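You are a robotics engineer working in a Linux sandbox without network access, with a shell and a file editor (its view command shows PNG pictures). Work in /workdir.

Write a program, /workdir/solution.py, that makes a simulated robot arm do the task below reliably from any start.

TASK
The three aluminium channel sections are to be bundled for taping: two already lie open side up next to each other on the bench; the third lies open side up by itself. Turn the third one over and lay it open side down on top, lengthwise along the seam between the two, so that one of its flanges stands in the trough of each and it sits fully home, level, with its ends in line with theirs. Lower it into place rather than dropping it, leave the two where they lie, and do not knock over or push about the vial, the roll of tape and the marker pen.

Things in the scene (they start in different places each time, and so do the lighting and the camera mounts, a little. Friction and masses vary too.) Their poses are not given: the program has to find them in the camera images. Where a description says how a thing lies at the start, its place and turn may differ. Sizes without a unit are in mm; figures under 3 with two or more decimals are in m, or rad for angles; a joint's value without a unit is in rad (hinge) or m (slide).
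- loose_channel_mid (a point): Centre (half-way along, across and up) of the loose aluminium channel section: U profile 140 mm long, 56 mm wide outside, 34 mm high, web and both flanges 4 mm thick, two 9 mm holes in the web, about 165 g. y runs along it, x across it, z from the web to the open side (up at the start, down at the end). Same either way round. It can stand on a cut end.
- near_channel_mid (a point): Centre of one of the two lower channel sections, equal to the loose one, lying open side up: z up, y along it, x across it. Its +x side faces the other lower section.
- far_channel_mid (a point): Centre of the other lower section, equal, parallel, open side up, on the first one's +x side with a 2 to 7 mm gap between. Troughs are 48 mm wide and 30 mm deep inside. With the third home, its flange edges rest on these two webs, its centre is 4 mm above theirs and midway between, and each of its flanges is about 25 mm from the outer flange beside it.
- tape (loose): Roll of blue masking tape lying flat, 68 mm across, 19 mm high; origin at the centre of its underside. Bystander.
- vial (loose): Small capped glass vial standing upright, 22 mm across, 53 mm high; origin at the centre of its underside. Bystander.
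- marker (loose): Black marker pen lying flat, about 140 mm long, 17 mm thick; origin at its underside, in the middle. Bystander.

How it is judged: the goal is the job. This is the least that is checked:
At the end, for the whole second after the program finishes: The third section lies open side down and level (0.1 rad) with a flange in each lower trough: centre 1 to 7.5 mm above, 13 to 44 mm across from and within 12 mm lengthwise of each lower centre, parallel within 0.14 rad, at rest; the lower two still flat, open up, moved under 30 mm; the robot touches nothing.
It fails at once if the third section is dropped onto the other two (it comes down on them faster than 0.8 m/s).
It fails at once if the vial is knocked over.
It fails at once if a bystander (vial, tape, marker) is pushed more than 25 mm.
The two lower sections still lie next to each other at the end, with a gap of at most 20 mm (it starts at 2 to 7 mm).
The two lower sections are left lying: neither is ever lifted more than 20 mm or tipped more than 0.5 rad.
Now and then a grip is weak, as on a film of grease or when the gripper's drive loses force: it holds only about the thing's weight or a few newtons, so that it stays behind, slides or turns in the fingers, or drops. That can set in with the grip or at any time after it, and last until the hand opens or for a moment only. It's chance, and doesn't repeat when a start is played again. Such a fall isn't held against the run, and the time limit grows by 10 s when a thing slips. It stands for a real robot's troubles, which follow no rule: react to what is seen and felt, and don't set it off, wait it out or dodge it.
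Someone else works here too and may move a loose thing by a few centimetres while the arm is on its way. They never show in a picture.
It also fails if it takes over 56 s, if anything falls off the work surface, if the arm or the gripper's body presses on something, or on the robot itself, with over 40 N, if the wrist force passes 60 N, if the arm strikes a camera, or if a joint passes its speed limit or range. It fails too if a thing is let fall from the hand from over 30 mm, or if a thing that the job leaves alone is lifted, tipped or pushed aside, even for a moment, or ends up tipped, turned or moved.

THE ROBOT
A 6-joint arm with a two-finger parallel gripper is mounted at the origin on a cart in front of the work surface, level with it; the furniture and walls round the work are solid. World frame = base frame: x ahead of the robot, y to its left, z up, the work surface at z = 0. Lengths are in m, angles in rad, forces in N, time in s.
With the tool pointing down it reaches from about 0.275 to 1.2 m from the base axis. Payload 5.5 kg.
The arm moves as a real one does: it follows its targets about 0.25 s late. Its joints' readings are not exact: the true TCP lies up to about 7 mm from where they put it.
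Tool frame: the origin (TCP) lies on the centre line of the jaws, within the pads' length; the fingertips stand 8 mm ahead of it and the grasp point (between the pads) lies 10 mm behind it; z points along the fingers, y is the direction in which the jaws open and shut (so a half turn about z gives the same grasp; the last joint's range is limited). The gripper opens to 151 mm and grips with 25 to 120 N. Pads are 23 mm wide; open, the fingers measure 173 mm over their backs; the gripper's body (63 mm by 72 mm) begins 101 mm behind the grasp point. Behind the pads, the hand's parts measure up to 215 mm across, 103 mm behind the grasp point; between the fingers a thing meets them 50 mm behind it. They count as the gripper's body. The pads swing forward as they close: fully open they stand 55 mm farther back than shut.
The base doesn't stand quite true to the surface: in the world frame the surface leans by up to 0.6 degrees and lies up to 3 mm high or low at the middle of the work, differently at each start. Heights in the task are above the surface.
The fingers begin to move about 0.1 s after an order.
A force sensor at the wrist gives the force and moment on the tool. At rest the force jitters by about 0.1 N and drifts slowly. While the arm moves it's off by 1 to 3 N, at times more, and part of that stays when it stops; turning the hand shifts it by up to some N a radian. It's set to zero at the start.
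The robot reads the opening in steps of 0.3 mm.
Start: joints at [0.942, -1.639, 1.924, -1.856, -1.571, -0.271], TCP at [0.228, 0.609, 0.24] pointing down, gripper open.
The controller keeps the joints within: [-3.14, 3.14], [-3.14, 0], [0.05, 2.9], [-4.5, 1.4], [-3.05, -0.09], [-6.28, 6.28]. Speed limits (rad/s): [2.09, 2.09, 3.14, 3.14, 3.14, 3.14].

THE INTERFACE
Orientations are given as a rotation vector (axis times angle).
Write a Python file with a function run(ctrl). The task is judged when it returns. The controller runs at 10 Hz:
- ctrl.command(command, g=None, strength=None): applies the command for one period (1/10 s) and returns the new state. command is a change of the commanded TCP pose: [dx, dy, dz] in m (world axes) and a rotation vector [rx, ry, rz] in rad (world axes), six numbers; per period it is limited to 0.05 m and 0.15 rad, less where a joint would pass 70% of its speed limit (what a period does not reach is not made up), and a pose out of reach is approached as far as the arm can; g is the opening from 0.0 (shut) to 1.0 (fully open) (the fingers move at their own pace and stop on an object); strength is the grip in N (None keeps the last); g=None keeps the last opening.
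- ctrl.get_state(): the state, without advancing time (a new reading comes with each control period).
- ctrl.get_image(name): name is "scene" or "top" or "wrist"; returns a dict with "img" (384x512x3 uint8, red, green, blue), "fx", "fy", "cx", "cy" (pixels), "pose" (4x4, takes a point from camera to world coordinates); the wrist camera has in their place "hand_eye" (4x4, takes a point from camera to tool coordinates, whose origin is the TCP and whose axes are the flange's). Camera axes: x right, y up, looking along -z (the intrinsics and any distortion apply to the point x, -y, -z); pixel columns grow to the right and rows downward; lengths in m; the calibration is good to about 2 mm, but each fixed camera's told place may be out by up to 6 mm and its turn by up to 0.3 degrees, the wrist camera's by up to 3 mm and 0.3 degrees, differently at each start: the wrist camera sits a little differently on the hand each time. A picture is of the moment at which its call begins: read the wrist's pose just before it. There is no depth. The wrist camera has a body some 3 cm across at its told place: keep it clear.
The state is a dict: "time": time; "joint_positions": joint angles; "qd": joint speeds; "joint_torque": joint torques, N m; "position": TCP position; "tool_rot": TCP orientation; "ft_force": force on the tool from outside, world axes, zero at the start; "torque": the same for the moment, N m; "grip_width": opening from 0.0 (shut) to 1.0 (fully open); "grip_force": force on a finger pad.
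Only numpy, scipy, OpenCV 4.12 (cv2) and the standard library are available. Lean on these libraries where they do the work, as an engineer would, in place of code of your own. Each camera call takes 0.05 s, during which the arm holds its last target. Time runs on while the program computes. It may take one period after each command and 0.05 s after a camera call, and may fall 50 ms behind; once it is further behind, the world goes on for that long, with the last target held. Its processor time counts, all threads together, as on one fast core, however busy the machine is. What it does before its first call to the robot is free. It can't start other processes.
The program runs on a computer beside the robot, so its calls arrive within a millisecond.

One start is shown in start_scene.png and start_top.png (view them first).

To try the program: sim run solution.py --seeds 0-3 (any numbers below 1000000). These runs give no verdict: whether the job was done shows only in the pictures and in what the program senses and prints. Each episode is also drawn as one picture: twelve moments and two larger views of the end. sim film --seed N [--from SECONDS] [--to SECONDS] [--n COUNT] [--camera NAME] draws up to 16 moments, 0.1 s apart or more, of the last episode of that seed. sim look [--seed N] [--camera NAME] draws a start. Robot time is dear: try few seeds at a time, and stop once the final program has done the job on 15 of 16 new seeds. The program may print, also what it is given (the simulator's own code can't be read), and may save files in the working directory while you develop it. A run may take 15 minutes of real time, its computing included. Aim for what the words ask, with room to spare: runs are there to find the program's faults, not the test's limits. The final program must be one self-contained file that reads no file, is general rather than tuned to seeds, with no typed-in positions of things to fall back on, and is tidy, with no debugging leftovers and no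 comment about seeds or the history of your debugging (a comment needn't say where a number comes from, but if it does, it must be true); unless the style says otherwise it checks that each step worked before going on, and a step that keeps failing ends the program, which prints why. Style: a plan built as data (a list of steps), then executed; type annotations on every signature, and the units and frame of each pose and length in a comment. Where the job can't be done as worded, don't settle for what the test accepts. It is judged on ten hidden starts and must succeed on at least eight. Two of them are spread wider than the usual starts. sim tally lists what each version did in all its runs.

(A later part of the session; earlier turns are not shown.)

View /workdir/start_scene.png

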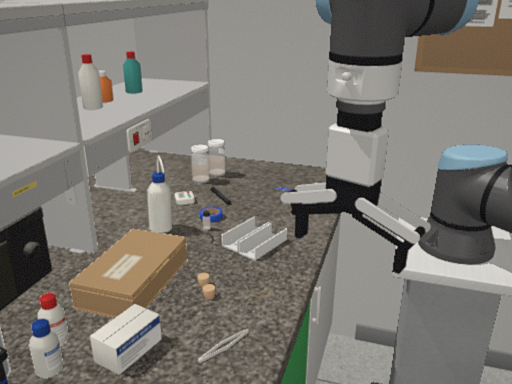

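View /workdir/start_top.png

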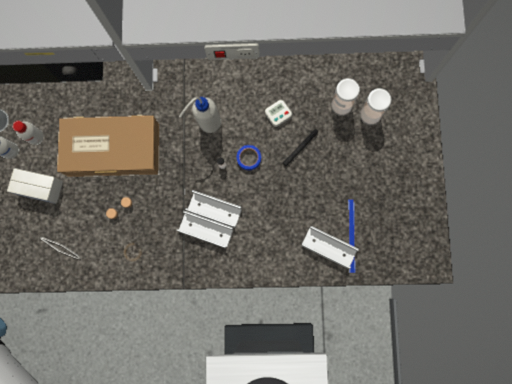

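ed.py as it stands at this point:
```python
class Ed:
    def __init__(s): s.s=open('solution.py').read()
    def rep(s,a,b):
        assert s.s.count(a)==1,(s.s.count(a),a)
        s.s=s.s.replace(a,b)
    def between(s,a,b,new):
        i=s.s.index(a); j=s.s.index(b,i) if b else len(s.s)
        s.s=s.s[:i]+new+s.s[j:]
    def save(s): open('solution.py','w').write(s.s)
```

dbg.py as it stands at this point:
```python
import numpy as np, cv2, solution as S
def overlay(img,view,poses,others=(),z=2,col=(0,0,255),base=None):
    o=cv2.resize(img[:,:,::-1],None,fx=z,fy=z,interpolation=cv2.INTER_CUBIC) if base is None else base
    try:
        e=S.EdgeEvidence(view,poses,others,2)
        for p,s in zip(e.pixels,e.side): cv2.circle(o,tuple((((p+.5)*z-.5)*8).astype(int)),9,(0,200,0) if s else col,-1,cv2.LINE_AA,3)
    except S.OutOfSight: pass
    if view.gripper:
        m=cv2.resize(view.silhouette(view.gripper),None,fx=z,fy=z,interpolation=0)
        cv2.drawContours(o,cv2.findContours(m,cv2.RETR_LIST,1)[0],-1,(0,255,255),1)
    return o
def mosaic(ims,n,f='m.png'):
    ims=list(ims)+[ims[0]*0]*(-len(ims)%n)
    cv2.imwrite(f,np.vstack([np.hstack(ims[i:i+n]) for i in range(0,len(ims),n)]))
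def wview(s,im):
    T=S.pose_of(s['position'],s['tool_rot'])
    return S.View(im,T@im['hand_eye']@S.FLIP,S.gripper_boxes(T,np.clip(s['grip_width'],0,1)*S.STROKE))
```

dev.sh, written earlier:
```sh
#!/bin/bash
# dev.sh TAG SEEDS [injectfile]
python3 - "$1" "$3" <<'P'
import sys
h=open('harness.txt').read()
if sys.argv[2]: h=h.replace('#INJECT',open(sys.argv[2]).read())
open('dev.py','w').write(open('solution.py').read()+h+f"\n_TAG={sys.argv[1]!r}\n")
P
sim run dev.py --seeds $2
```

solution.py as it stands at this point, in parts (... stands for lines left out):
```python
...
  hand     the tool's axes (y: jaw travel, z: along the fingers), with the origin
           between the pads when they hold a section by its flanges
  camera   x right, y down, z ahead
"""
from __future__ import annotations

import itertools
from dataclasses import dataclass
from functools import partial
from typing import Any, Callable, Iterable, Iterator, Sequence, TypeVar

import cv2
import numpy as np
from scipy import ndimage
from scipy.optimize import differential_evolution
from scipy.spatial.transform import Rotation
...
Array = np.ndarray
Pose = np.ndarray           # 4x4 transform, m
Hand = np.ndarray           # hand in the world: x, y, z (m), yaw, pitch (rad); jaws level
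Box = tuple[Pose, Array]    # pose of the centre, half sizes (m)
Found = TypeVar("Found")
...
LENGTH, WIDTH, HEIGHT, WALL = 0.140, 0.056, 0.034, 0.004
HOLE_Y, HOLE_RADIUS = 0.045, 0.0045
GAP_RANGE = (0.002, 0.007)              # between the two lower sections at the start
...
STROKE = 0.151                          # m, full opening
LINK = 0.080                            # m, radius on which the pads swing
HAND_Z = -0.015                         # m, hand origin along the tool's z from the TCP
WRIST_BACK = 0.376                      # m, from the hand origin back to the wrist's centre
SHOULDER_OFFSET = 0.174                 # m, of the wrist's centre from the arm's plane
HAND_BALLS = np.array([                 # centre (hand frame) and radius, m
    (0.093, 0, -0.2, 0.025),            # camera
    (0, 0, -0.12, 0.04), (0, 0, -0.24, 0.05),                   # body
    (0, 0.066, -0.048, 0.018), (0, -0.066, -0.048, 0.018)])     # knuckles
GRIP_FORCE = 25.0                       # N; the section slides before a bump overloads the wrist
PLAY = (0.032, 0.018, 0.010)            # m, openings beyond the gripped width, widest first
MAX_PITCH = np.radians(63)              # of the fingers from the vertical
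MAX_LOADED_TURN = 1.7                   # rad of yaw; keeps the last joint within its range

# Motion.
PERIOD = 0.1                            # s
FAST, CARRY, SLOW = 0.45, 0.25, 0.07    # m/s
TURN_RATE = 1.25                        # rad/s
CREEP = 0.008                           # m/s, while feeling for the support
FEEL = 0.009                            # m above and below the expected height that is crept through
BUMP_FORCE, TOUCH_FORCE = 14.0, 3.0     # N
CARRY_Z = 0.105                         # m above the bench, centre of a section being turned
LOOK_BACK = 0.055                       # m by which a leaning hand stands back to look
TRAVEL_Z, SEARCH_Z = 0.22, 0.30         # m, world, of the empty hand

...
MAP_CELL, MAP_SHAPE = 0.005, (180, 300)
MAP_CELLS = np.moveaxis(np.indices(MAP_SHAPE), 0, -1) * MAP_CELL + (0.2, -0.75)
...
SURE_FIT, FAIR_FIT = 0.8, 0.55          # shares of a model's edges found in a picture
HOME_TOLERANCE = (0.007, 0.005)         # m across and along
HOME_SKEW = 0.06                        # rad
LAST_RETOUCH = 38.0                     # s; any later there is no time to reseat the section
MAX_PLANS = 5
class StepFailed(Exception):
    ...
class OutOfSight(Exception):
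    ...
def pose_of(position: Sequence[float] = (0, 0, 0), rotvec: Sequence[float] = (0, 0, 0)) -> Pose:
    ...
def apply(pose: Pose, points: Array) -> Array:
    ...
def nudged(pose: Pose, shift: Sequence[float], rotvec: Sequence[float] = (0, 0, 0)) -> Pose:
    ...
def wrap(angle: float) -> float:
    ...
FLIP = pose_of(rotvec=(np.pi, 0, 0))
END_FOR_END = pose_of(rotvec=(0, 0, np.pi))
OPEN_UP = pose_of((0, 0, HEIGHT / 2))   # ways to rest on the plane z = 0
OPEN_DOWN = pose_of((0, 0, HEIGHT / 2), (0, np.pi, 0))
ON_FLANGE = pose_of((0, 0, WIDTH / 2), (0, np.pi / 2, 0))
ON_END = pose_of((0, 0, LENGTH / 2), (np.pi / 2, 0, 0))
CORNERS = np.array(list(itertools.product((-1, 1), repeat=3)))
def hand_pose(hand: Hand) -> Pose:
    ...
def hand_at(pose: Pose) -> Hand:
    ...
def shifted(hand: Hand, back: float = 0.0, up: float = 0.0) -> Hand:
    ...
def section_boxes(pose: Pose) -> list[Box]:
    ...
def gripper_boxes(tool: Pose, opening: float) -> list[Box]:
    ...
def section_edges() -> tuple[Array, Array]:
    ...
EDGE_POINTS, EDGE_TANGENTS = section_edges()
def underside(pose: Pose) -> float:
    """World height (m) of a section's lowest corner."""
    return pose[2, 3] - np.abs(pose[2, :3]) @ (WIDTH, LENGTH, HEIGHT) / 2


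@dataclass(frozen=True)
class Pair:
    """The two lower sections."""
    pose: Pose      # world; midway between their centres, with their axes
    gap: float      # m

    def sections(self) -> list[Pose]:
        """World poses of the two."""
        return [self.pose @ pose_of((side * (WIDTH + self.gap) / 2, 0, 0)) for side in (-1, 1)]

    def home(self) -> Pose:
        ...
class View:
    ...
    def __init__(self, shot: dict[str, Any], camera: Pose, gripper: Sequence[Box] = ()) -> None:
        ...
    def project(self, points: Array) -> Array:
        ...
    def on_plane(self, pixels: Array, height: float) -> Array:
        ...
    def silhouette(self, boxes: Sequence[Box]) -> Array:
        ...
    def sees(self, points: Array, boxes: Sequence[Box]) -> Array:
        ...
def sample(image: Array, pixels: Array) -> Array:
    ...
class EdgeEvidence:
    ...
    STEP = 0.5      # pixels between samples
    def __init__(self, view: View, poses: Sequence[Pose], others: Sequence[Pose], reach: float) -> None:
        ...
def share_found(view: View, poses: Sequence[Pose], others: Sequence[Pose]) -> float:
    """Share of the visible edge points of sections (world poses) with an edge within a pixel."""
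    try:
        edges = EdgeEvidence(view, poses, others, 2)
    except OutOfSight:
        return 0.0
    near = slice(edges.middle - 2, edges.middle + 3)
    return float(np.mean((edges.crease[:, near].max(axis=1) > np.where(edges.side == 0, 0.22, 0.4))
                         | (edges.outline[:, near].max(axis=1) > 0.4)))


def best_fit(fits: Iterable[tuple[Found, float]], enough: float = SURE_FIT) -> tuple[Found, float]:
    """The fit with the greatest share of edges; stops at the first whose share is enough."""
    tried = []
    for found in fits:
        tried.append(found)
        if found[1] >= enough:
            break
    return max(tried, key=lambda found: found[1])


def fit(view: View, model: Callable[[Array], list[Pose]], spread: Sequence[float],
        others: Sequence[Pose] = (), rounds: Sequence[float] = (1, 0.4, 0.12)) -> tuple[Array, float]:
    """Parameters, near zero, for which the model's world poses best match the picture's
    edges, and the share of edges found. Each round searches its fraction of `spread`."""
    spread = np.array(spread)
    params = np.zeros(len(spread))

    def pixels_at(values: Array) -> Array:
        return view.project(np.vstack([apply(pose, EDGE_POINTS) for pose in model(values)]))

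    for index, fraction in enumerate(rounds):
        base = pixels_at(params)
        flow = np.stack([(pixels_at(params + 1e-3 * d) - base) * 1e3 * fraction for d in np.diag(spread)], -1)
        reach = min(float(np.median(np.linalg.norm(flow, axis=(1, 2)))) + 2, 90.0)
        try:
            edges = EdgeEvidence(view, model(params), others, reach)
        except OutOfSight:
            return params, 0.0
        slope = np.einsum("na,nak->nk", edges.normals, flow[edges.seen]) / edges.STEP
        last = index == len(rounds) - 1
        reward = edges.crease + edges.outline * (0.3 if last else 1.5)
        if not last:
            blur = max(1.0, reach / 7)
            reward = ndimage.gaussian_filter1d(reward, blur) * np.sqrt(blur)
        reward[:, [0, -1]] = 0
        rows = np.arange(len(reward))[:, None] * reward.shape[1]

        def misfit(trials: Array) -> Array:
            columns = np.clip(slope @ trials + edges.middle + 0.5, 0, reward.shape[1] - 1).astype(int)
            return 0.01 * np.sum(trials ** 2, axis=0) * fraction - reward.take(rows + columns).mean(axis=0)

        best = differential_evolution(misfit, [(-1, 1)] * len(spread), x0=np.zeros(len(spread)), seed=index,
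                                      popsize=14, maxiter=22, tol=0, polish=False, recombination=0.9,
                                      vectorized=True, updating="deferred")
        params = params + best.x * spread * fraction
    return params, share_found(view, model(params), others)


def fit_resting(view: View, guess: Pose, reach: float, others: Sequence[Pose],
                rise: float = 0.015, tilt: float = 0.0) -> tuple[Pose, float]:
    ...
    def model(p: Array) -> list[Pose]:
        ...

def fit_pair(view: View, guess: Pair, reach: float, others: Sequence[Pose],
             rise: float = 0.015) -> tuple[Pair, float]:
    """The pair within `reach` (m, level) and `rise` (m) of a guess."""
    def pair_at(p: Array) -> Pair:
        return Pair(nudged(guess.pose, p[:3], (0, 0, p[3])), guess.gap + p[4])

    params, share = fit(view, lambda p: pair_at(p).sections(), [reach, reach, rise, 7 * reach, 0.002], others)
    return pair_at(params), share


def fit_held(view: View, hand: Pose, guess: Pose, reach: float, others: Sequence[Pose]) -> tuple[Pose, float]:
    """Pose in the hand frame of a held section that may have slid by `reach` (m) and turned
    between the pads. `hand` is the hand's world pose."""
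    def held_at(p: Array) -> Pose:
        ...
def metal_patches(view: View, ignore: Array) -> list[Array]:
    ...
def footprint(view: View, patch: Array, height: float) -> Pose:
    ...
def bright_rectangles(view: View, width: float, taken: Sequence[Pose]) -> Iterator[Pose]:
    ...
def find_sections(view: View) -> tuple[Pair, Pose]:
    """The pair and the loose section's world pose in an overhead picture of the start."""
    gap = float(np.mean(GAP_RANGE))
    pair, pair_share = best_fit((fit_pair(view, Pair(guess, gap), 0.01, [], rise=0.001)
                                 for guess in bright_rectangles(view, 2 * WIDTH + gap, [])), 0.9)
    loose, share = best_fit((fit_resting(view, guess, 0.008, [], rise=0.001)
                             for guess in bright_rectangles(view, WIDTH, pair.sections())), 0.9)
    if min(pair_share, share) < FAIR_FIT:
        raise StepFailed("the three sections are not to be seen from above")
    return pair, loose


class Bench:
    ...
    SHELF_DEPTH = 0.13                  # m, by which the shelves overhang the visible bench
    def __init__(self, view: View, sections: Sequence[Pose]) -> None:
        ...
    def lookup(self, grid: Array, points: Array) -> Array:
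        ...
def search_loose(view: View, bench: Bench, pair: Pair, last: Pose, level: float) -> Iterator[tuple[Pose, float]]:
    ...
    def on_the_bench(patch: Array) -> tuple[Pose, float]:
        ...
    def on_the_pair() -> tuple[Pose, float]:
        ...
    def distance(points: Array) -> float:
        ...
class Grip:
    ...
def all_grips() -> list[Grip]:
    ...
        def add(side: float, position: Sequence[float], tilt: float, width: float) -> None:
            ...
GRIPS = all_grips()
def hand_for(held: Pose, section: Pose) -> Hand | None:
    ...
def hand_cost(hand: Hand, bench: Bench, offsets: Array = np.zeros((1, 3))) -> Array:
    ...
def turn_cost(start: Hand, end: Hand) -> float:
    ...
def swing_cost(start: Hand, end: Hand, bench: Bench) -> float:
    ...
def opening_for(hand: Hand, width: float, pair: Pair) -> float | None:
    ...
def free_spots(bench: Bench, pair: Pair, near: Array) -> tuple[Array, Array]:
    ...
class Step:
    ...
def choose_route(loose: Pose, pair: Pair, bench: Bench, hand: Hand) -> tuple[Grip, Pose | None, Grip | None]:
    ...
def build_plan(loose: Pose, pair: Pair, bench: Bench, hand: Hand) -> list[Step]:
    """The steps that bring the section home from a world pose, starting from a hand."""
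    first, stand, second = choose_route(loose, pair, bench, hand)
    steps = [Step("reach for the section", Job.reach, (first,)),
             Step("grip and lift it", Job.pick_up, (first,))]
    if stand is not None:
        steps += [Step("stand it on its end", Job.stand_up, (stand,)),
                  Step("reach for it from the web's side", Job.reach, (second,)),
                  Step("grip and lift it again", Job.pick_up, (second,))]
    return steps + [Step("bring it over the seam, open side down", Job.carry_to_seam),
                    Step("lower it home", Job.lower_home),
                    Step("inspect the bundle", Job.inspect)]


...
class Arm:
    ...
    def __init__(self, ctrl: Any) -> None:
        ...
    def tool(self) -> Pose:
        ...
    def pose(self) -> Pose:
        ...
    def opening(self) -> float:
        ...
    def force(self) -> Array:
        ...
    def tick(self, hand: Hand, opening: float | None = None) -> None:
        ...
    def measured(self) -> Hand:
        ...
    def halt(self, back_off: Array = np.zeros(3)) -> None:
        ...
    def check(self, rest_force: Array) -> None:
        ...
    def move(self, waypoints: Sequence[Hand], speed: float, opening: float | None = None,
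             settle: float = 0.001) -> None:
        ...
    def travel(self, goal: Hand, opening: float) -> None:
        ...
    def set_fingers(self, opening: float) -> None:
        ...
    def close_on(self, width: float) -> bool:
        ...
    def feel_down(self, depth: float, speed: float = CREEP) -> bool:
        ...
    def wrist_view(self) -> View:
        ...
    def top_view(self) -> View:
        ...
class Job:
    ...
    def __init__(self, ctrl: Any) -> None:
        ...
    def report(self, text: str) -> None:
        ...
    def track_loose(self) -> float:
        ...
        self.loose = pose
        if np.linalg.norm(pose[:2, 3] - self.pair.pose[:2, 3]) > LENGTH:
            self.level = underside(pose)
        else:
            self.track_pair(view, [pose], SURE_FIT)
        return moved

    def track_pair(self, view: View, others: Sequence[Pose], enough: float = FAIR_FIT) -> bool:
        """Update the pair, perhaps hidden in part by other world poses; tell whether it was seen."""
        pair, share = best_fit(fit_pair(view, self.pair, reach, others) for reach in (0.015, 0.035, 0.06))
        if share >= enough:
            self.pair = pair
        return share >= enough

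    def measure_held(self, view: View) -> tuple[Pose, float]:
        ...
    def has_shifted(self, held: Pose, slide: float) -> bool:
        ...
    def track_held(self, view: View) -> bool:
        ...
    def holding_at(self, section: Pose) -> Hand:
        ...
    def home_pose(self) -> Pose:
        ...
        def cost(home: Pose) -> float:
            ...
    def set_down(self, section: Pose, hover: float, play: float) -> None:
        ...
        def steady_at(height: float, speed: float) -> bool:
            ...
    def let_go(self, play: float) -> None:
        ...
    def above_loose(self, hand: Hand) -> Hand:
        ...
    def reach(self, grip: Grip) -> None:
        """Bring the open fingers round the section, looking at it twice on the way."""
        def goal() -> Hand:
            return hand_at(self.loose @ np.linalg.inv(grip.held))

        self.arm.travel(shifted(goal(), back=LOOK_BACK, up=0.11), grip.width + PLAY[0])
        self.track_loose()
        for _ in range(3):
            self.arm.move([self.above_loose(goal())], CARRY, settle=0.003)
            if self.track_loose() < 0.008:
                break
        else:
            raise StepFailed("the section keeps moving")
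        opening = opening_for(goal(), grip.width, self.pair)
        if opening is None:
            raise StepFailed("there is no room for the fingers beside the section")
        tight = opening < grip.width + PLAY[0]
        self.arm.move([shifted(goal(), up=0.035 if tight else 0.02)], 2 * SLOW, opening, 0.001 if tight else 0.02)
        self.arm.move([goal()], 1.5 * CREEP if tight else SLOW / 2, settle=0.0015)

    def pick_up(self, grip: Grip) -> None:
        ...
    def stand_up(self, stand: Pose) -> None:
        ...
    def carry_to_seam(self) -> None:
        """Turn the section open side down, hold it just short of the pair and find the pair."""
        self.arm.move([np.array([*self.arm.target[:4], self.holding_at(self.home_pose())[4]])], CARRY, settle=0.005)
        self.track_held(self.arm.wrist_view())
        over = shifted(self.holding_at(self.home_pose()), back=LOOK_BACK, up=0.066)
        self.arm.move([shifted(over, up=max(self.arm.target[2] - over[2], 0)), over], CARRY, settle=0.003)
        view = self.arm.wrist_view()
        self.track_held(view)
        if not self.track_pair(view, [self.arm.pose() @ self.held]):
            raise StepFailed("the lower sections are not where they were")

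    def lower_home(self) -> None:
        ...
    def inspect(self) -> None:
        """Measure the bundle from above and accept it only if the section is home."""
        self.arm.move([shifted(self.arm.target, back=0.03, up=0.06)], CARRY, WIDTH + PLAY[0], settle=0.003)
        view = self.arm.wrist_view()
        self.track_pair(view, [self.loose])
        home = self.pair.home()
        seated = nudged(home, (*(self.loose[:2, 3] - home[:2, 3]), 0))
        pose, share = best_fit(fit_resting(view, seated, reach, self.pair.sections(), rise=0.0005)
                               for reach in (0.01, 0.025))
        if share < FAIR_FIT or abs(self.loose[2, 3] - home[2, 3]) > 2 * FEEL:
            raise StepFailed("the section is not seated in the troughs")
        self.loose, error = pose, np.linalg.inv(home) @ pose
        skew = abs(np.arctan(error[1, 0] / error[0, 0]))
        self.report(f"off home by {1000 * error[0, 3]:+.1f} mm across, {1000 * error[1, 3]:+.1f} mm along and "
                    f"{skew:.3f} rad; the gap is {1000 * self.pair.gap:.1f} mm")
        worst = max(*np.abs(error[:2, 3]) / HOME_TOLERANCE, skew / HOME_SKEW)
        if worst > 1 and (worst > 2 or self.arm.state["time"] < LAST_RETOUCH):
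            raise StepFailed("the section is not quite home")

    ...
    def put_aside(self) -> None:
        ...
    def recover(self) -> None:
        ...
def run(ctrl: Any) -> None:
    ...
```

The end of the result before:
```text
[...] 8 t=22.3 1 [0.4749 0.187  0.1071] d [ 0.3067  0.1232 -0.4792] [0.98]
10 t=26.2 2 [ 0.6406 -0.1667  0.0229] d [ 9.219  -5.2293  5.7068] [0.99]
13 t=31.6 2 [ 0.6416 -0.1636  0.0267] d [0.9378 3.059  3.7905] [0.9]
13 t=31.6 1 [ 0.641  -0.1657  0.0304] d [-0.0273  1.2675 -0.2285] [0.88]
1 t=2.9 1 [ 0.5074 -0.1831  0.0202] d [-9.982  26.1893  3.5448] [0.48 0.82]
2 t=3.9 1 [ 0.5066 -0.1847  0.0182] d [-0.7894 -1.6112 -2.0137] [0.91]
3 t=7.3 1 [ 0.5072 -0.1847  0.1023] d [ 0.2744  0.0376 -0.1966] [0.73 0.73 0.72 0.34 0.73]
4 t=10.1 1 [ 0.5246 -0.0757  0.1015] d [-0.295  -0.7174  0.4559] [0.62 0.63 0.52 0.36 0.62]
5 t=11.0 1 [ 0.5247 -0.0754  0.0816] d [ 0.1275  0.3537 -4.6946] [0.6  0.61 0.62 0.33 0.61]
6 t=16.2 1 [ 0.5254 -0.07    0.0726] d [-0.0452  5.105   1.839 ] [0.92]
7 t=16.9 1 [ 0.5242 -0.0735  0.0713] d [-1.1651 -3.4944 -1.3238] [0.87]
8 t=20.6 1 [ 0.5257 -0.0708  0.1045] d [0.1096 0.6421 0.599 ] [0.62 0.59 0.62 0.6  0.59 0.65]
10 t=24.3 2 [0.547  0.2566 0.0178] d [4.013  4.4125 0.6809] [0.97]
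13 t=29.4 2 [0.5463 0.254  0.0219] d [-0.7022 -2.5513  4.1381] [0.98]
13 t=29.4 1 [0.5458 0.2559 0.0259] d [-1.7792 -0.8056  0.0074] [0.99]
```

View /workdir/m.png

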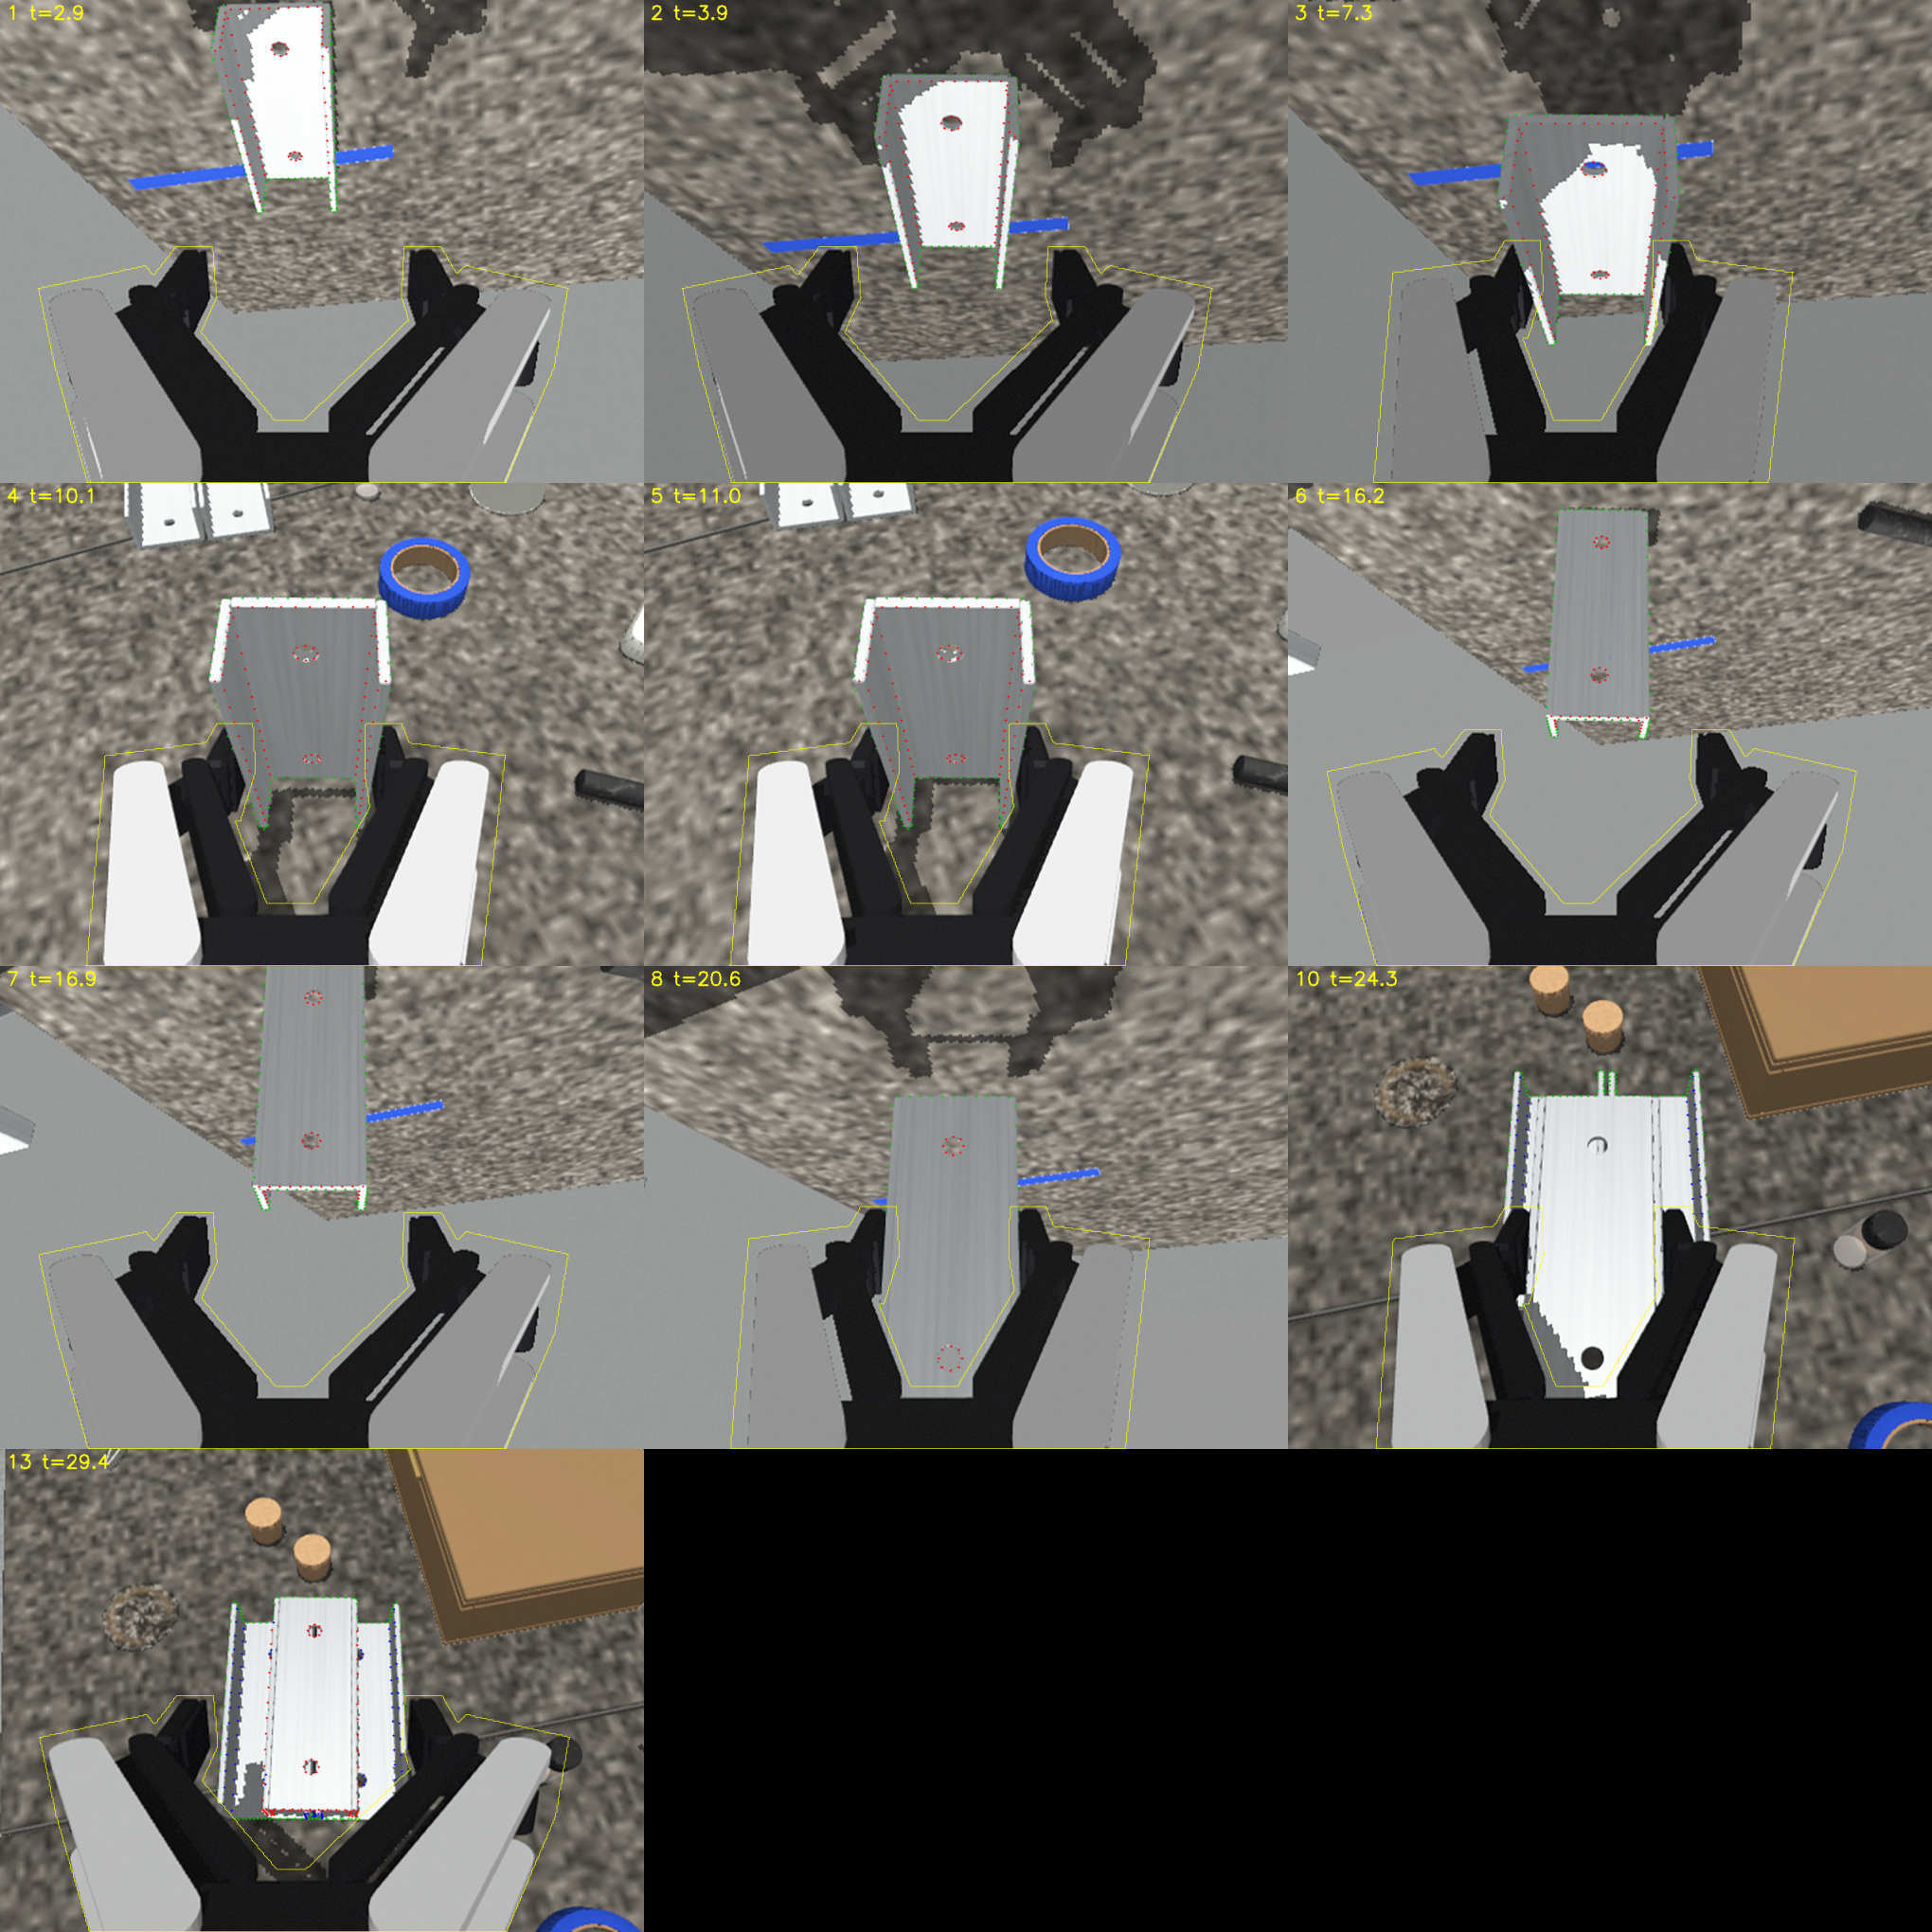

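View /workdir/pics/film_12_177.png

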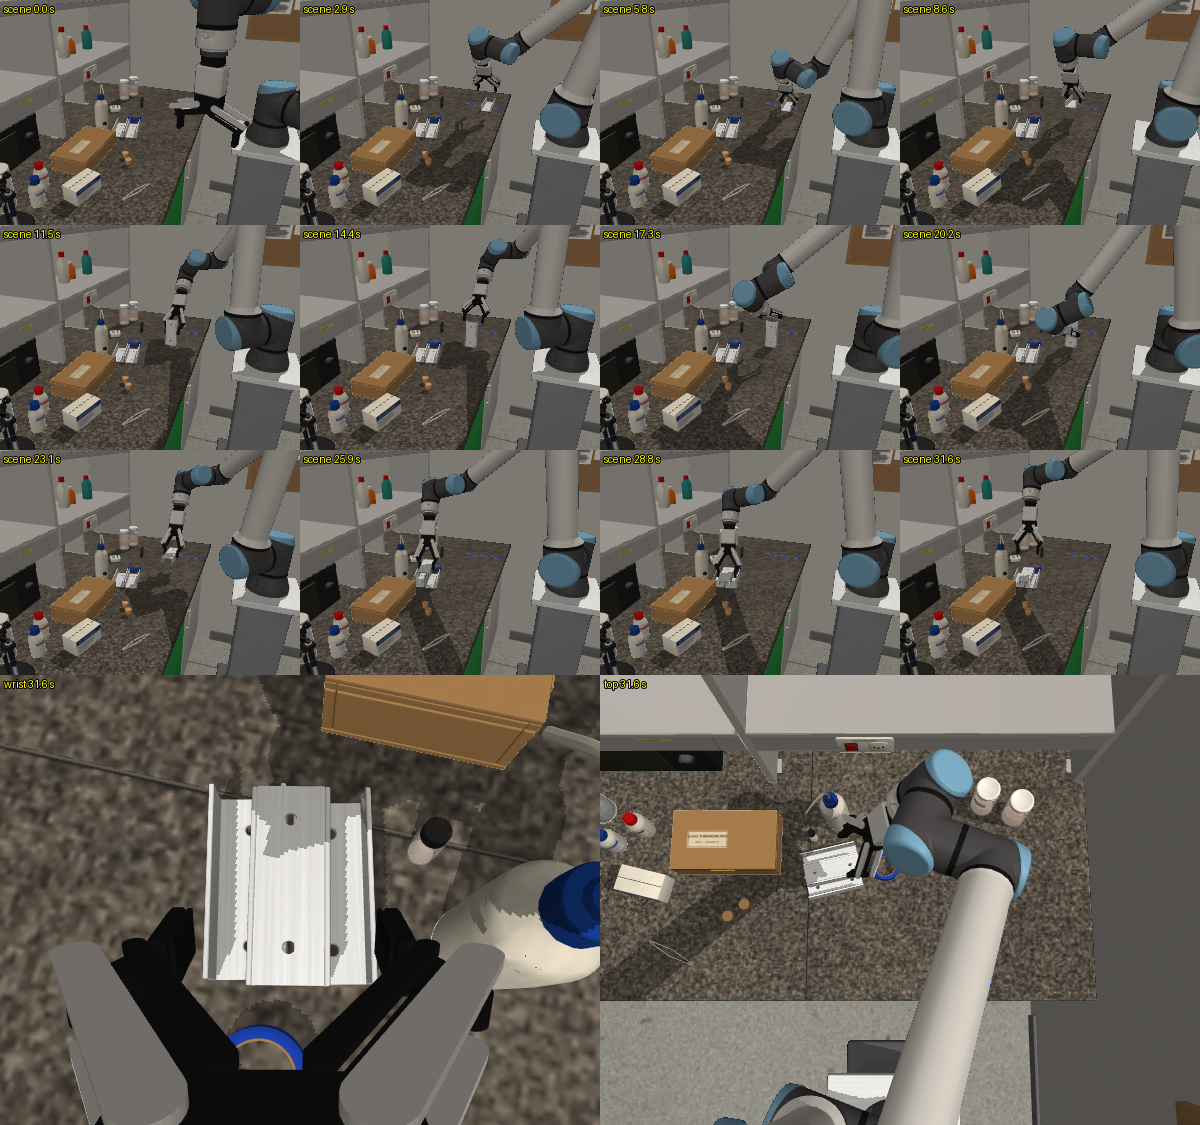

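```bash
cd /workdir; python3 - <<'E'
from ed import Ed
e=Ed()
e.rep("CREEP = 0.008 ","CREEP = 0.006 ")
e.rep("1.5 * CREEP if tight","2 * CREEP if tight")
e.between('''    """Share of the visible edge points''',"def best_fit",'''    """Share of the visible edge points of sections (world poses) with an edge within a pixel.
    Edges within the outline count for less, as shade can wipe them out."""
    try:
        edges = EdgeEvidence(view, poses, others, 2)
    except OutOfSight:
        return 0.0
    near = slice(edges.middle - 2, edges.middle + 3)
    found = ((edges.crease[:, near].max(axis=1) > np.where(edges.side == 0, 0.22, 0.4))
             | (edges.outline[:, near].max(axis=1) > 0.4))
    return float(np.average(found, weights=np.where(edges.side == 0, 0.4, 1.0)))


''')
e.rep("    gap: float      # m\n","    gap: float      # m\n    stagger: float  # m, by which one lies farther along than the other\n")
e.rep("(side * (WIDTH + self.gap) / 2, 0, 0))","(side * (WIDTH + self.gap) / 2, side * self.stagger / 2, 0))")
e.rep("guess.gap + p[4])","guess.gap + p[4], guess.stagger + p[5])")
e.rep("lambda p: pair_at(p).sections(), [reach, reach, rise, 7 * reach, 0.002], others)","lambda p: pair_at(p).sections(),\n                        [reach, reach, rise, 7 * reach, 0.002, 0.004], others)")
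e.rep("Pair(guess, gap)","Pair(guess, gap, 0.0)")
e.save()
E
cat > a7.py <<'E'
import pickle,glob,time,sys
from dbg import *
from scipy.spatial.transform import Rotation as R
np.set_printoptions(precision=2,suppress=True,linewidth=170)
rng=np.random.default_rng(0)
class A: 
    def pose(s): return s.p
def err(a,b):
    return np.linalg.norm(a[:3,3]-b[:3,3])*1000, min(R.from_matrix((np.linalg.inv(a)@b@x)[:3,:3]).magnitude() for x in (np.eye(4),S.END_FOR_END))
res={}
for fn in sorted(glob.glob('data/c_*.pkl')):
    L=pickle.load(open(fn,'rb')); G=[]
    for e in L:
        if e[0]=='i': G.append([e,[]])
        if e[0]=='f': G[-1][1].append(e)
    for k,(e,fs) in enumerate(G):
        if e[3]!='wrist' or not fs: continue
        v=wview(e[1],e[2]); v.camera=fs[0][4]
        hand=S.pose_of(e[1]['position'],e[1]['tool_rot'])@S.pose_of((0,0,S.HAND_Z))
        for n in (1,2):
            ff=[f for f in fs if len(f[1])==n]
            if not ff: continue
            f=max(ff,key=lambda f:f[3]); true=f[1][0]
            J=S.Job.__new__(S.Job); J.arm=A(); J.arm.p=hand; J.arm.state={'time':0}; J.arm.wrist_view=lambda:v; J.report=lambda t:0
            two=f[1] if n==2 else (f[2] if len(f[2])==2 else None)
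            mid=two[0].copy(); mid[:3,3]=(two[0][:3,3]+two[1][:3,3])/2
            P=S.Pair(mid,np.linalg.norm(two[0][:3,3]-two[1][:3,3])-S.WIDTH,0.); 
            held=abs(e[1]['grip_width']*151-55)<3
            kind='pair' if n==2 else 'held%d'%(k>6) if held else 'rest' if k<10 else None
            if not kind: continue
            for t in range(4):
                J.pair=P; J.loose=S.pose_of((0,0,5)); a=rng.uniform(0,6.3); d=rng.uniform(.01,.045) if t else 0
                sh=np.array([d*np.cos(a),d*np.sin(a),rng.uniform(-.005,.005)])
                try:
                    if kind=='pair':
                        J.pair=S.Pair(S.nudged(mid,sh,(0,0,rng.uniform(-.25,.25)*(t>0))),P.gap,0.); ok=J.track_pair(v,f[2]); r=(*err(J.pair.pose,mid),S.share_found(v,J.pair.sections(),f[2]),ok)
                    elif kind=='rest':
                        J.loose=S.nudged(true,sh,(0,0,rng.uniform(-.3,.3)*(t>0))); J.track_loose(); r=(*err(J.loose,true),S.share_found(v,[J.loose],f[2]),1)
                    else:
                        h=np.linalg.inv(hand)@true
                        J.held=S.nudged(h,sh[[0,2,1]]*(.6,0,.6),(0,[0,.1,.4,1.3][t]*rng.uniform(-1,1),0)); J.track_held(v); r=(*err(J.held,h),S.share_found(v,[hand@J.held],f[2]),1)
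                except S.StepFailed: r=(0,0,0,0)
                res.setdefault(kind,[]).append(r)
                if r[0]>6 or r[1]>.07 or not r[3] or r[2]<.7: print(fn,k,kind,t,'%.0f'%(d*1000),np.array(r,float))
for k,r in res.items(): r=np.array(r,float); print(k,len(r),np.percentile(r[:,0],[50,90]),np.percentile(r[:,2],[5,50]))
E
python3 a7.py
```

```text
data/c_0567.pkl 6 rest 1 26 [0. 0. 0. 0.]
data/c_0567.pkl 6 rest 2 38 [4.02 0.11 0.69 1.  ]
data/c_0567.pkl 6 rest 3 43 [2.16 0.11 0.68 1.  ]
data/c_0567.pkl 7 rest 1 44 [0. 0. 0. 0.]
data/c_0567.pkl 7 rest 2 41 [0. 0. 0. 0.]
data/c_0567.pkl 8 held1 1 36 [2.27 0.07 0.91 1.  ]
data/c_0567.pkl 10 held1 0 0 [0.   0.   0.64 1.  ]
data/c_0567.pkl 10 held1 1 19 [1.09 0.02 0.66 1.  ]
data/c_0567.pkl 10 held1 2 14 [0. 0. 0. 0.]
data/c_0567.pkl 10 held1 3 38 [0. 0. 0. 0.]
data/c_0567.pkl 12 held1 2 16 [8.65 0.11 0.89 1.  ]
data/c_0676.pkl 3 held0 2 38 [28.05  0.79  0.7   1.  ]
data/c_2370.pkl 3 held0 3 26 [18.46  2.12  0.75  1.  ]
data/c_2370.pkl 7 rest 1 34 [2.35 0.09 0.92 1.  ]
data/c_2370.pkl 8 held1 1 30 [5.86 0.09 0.88 1.  ]
data/c_2370.pkl 8 held1 2 16 [8.18 0.19 0.83 1.  ]
data/c_2370.pkl 10 held1 2 17 [8.43 0.14 0.8  1.  ]
data/c_2370.pkl 10 pair 1 32 [12.98  0.01  0.58  1.  ]
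data/c_2370.pkl 10 pair 3 29 [12.19  0.    0.57  1.  ]
data/c_2673.pkl 3 held0 1 35 [37.39  1.49  0.62  1.  ]
data/c_2673.pkl 7 rest 1 21 [5.6  0.14 0.81 1.  ]
data/c_2673.pkl 8 held1 3 14 [9.89 0.2  0.84 1.  ]
data/c_3715.pkl 3 held0 1 38 [42.79  0.99  0.75  1.  ]
data/c_3715.pkl 6 rest 2 44 [5.81 0.07 0.88 1.  ]
data/c_3715.pkl 7 rest 2 28 [2.3  0.08 0.96 1.  ]
data/c_3715.pkl 10 held1 1 37 [11.18  0.08  0.72  1.  ]
data/c_3715.pkl 11 held1 1 17 [10.13  0.02  0.84  1.  ]
rest 80 [0.64 3.79] [0.69 0.96]
held0 48 [0.23 2.47] [0.75 0.89]
held1 44 [0.82 8.36] [0.64 0.9 ]
pair 40 [1.63 3.46] [0.74 0.98]
```

```bash
cd /workdir; python3 - <<'E'
from ed import Ed
e=Ed()
e.rep('''    Edges within the outline count for less, as shade can wipe them out."""''','''    Edges within the outline count for less, as shade can wipe them out, and the share is cut
    down where the sections would cover something that is not metal."""''')
e.rep('''    return float(np.average(found, weights=np.where(edges.side == 0, 0.4, 1.0)))
''','''    inside = view.silhouette([box for pose in poses for box in section_boxes(pose)]) > view.silhouette(view.gripper)
    filled = min(1.0, view.metal[inside].sum() / (0.92 * inside.sum() + 1))
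    return float(np.average(found, weights=np.where(edges.side == 0, 0.4, 1.0)) * filled ** 2)
''')
e.rep('''        others: Sequence[Pose] = (), rounds: Sequence[float] = (1, 0.4, 0.12)) -> tuple[Array, float]:
    """Parameters, near zero, for which the model's world poses best match the picture's
    edges, and the share of edges found. Each round searches its fraction of `spread`."""
''','''        others: Sequence[Pose]) -> tuple[Array, float]:
    """Parameters, within about `spread` of zero, for which the model's world poses best match
    the picture's edges, and the share of edges found. The search narrows round by round."""
''')
e.rep("    for index, fraction in enumerate(rounds):\n","    for index, fraction in enumerate(0.5 ** np.arange(7)):\n")
e.rep("last = index == len(rounds) - 1","last = reach < 8 and index > 0")
e.rep("        params = params + best.x * spread * fraction\n","        params = params + best.x * spread * fraction\n        if last:\n            break\n")
e.save()
E
time python3 a7.py
```

```text
data/c_0567.pkl 6 rest 1 26 [0. 0. 0. 0.]
data/c_0567.pkl 7 rest 1 44 [3.82 0.14 0.61 1.  ]
data/c_0567.pkl 7 rest 2 41 [0. 0. 0. 0.]
data/c_0567.pkl 10 held1 0 0 [0.   0.   0.64 1.  ]
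data/c_0567.pkl 10 held1 1 19 [0.22 0.01 0.64 1.  ]
data/c_0567.pkl 10 held1 2 14 [0. 0. 0. 0.]
data/c_0567.pkl 10 held1 3 38 [0. 0. 0. 0.]
data/c_0567.pkl 12 held1 2 16 [4.92 0.09 0.92 1.  ]
data/c_2370.pkl 3 held0 1 25 [3.22 0.05 0.68 1.  ]
data/c_2370.pkl 3 held0 2 16 [48.13  2.11  0.72  1.  ]
data/c_2370.pkl 7 rest 1 34 [6.8  0.03 0.96 1.  ]
data/c_2370.pkl 10 held1 2 17 [7.6  0.13 0.8  1.  ]
data/c_2370.pkl 10 pair 1 32 [12.4   0.01  0.57  1.  ]
data/c_2370.pkl 10 pair 3 29 [12.41  0.01  0.57  1.  ]
data/c_2673.pkl 3 held0 1 35 [0. 0. 0. 0.]
data/c_2673.pkl 7 rest 1 21 [2.27 0.14 0.81 1.  ]
data/c_2673.pkl 8 held1 3 14 [11.25  0.19  0.88  1.  ]
data/c_3715.pkl 10 held1 1 37 [19.22  0.01  0.82  1.  ]
data/c_3715.pkl 11 held1 1 17 [10.13  0.02  0.84  1.  ]
rest 80 [0.61 1.53] [0.75 0.99]
held0 48 [0.27 0.64] [0.73 0.9 ]
held1 44 [0.73 5.13] [0.64 0.92]
pair 40 [1.39 3.29] [0.82 0.99]

real	0m57.687s
user	0m57.619s
sys	0m0.205s
```

```bash
cd /workdir; python3 - <<'E'
from ed import Ed
e=Ed()
e.rep("others: Sequence[Pose], enough: float = FAIR_FIT) -> bool:","others: Sequence[Pose], enough: float = FAIR_FIT + 0.1) -> bool:")
e.rep('''        view = self.arm.wrist_view()
        self.track_held(view)
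''','''        view = self.arm.wrist_view()
        with suppress(StepFailed):      # metal against metal; it is looked at again before lowering
            self.track_held(view)
''')
e.rep("from dataclasses import","from contextlib import suppress\nfrom dataclasses import")
e.save()
E
mk(){ cat > inj_$1.txt <<E
def _inject(s,g,f):
    if not s.fired and s.step.startswith("$2") and s.n==$3: s.fired=True; s.ov=$4+1; print('INJECT')
    if s.ov:
        s.ov-=1
        if g: s.ov=0; return g,f
        return ($5/151 if s.ov else 0.0),f
    return g,f
E
}
mk A "stand it" 14 2 62; mk B "bring it" 9 2 62; mk C "lower it" 3 2 62; mk D "grip and lift it again" 10 6 57;  mk E "stand it" 8 30 56.1
./dev.sh A 5,6 inj_A.txt; ./dev.sh B 7,8 inj_B.txt;  ./dev.sh C 9 inj_C.txt
```

```text
seed 5: ran (40.25 s, 0.65 s of it while the program computed)
  peaks (forces smoothed over 0.04 s; joint_speed as a share of its limit): {'wrist_N': 15.97, 'joint_speed': 0.55}
  printed:
      0.0 s  reach for the section
      5.6 s  grip and lift it
      7.5 s  stand it on its end
    INJECT
      9.8 s  failed: the section slipped out of the fingers
     10.1 s  look for the section
     11.5 s  reach for the section
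     15.8 s  grip and lift it
     17.7 s  stand it on its end
     22.5 s  touched down +2.5 mm from the expected height
     23.7 s  reach for it from the web's side
     28.3 s  grip and lift it again
     30.0 s  bring it over the seam, open side down
     33.1 s  lower it home
     37.0 s  touched down +0.5 mm from the expected height
     37.8 s  inspect the bundle
     38.7 s  off home by -0.9 mm across, -0.3 mm along and 0.016 rad; the gap is 6.7 mm
     38.7 s  done
    log 9503
seed 6: ran (32.83 s, 0.38 s of it while the program computed)
  peaks (forces smoothed over 0.04 s; joint_speed as a share of its limit): {'wrist_N': 6.26, 'joint_speed': 0.51}
  printed:
      0.0 s  reach for the section
      6.3 s  grip and lift it
      8.2 s  stand it on its end
    INJECT
     10.6 s  the section has shifted in the fingers
     14.5 s  touched down -0.0 mm from the expected height
     15.6 s  reach for it from the web's side
     20.5 s  grip and lift it again
     22.2 s  bring it over the seam, open side down
     25.6 s  lower it home
     29.6 s  touched down +0.0 mm from the expected height
     30.4 s  inspect the bundle
     31.3 s  off home by -1.2 mm across, +0.3 mm along and 0.008 rad; the gap is 2.7 mm
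     31.3 s  done
    log 6769
seed 5 drawn, picture: /workdir/pics/film_14_5.png
seed 6 drawn, picture: /workdir/pics/film_14_6.png
2 run
seed 7: ran (38.0 s, 0.5 s of it while the program computed)
  peaks (forces smoothed over 0.04 s; joint_speed as a share of its limit): {'wrist_N': 22.82, 'joint_speed': 0.5}
  printed:
      0.0 s  reach for the section
      5.2 s  grip and lift it
      7.1 s  stand it on its end
     12.5 s  touched down -0.1 mm from the expected height
     13.7 s  reach for it from the web's side
     18.3 s  grip and lift it again
     20.0 s  bring it over the seam, open side down
    INJECT
     21.7 s  failed: the section slipped out of the fingers
     22.0 s  look for the section
     23.4 s  reach for the section
     27.2 s  grip and lift it
     29.1 s  bring it over the seam, open side down
     30.8 s  lower it home
     34.9 s  touched down +0.4 mm from the expected height
     35.6 s  inspect the bundle
     36.5 s  off home by +1.3 mm across, -0.6 mm along and 0.006 rad; the gap is 4.1 mm
     36.5 s  done
    log 7708
seed 8: stopped at 34.69 s: the force at the wrist passed 60 N (34.69 s, 0.9 s of it while the program computed)
  peaks (forces smoothed over 0.04 s; joint_speed as a share of its limit): {'wrist_N': 60.79, 'joint_speed': 0.61}; upsets: ['loose_channel was moved 16 mm at 3.2 s']
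  printed:
      0.0 s  reach for the section
      6.5 s  grip and lift it
      8.4 s  stand it on its end
     14.0 s  touched down -0.9 mm from the expected height
     15.2 s  reach for it from the web's side
     19.9 s  grip and lift it again
     21.6 s  bring it over the seam, open side down
    INJECT
     23.3 s  failed: the section slipped out of the fingers
     23.6 s  look for the section
     25.0 s  reach for the section
     29.0 s  grip and lift it
     30.9 s  bring it over the seam, open side down
     33.1 s  lower it home
seed 7 drawn, picture: /workdir/pics/film_16_7.png
seed 8 drawn, picture: /workdir/pics/film_16_8.png
2 run
seed 9: ran (51.54 s, 3.59 s of it while the program computed)
  peaks (forces smoothed over 0.04 s; joint_speed as a share of its limit): {'wrist_N': 31.32, 'joint_speed': 0.51}; upsets: ['loose_channel was moved 22 mm at 2.2 s']
  printed:
      0.0 s  reach for the section
      5.2 s  grip and lift it
      7.1 s  stand it on its end
     12.9 s  touched down -0.3 mm from the expected height
     14.1 s  reach for it from the web's side
     18.7 s  grip and lift it again
     20.4 s  bring it over the seam, open side down
     23.9 s  lower it home
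    INJECT
     24.9 s  failed: the section slipped out of the fingers
     25.2 s  look for the section
     26.9 s  reach for the section
     32.4 s  failed: the hand met something with 26 N
     32.4 s  look for the section
     34.1 s  reach for the section
     41.3 s  grip and lift it
     43.2 s  bring it over the seam, open side down
     44.3 s  lower it home
     48.4 s  touched down -1.8 mm from the expected height
     49.2 s  inspect the bundle
     50.0 s  off home by -0.9 mm across, +1.7 mm along and 0.006 rad; the gap is 3.6 mm
     50.0 s  done
    log 6001
seed 9 drawn, picture: /workdir/pics/film_17_9.png
1 run
```

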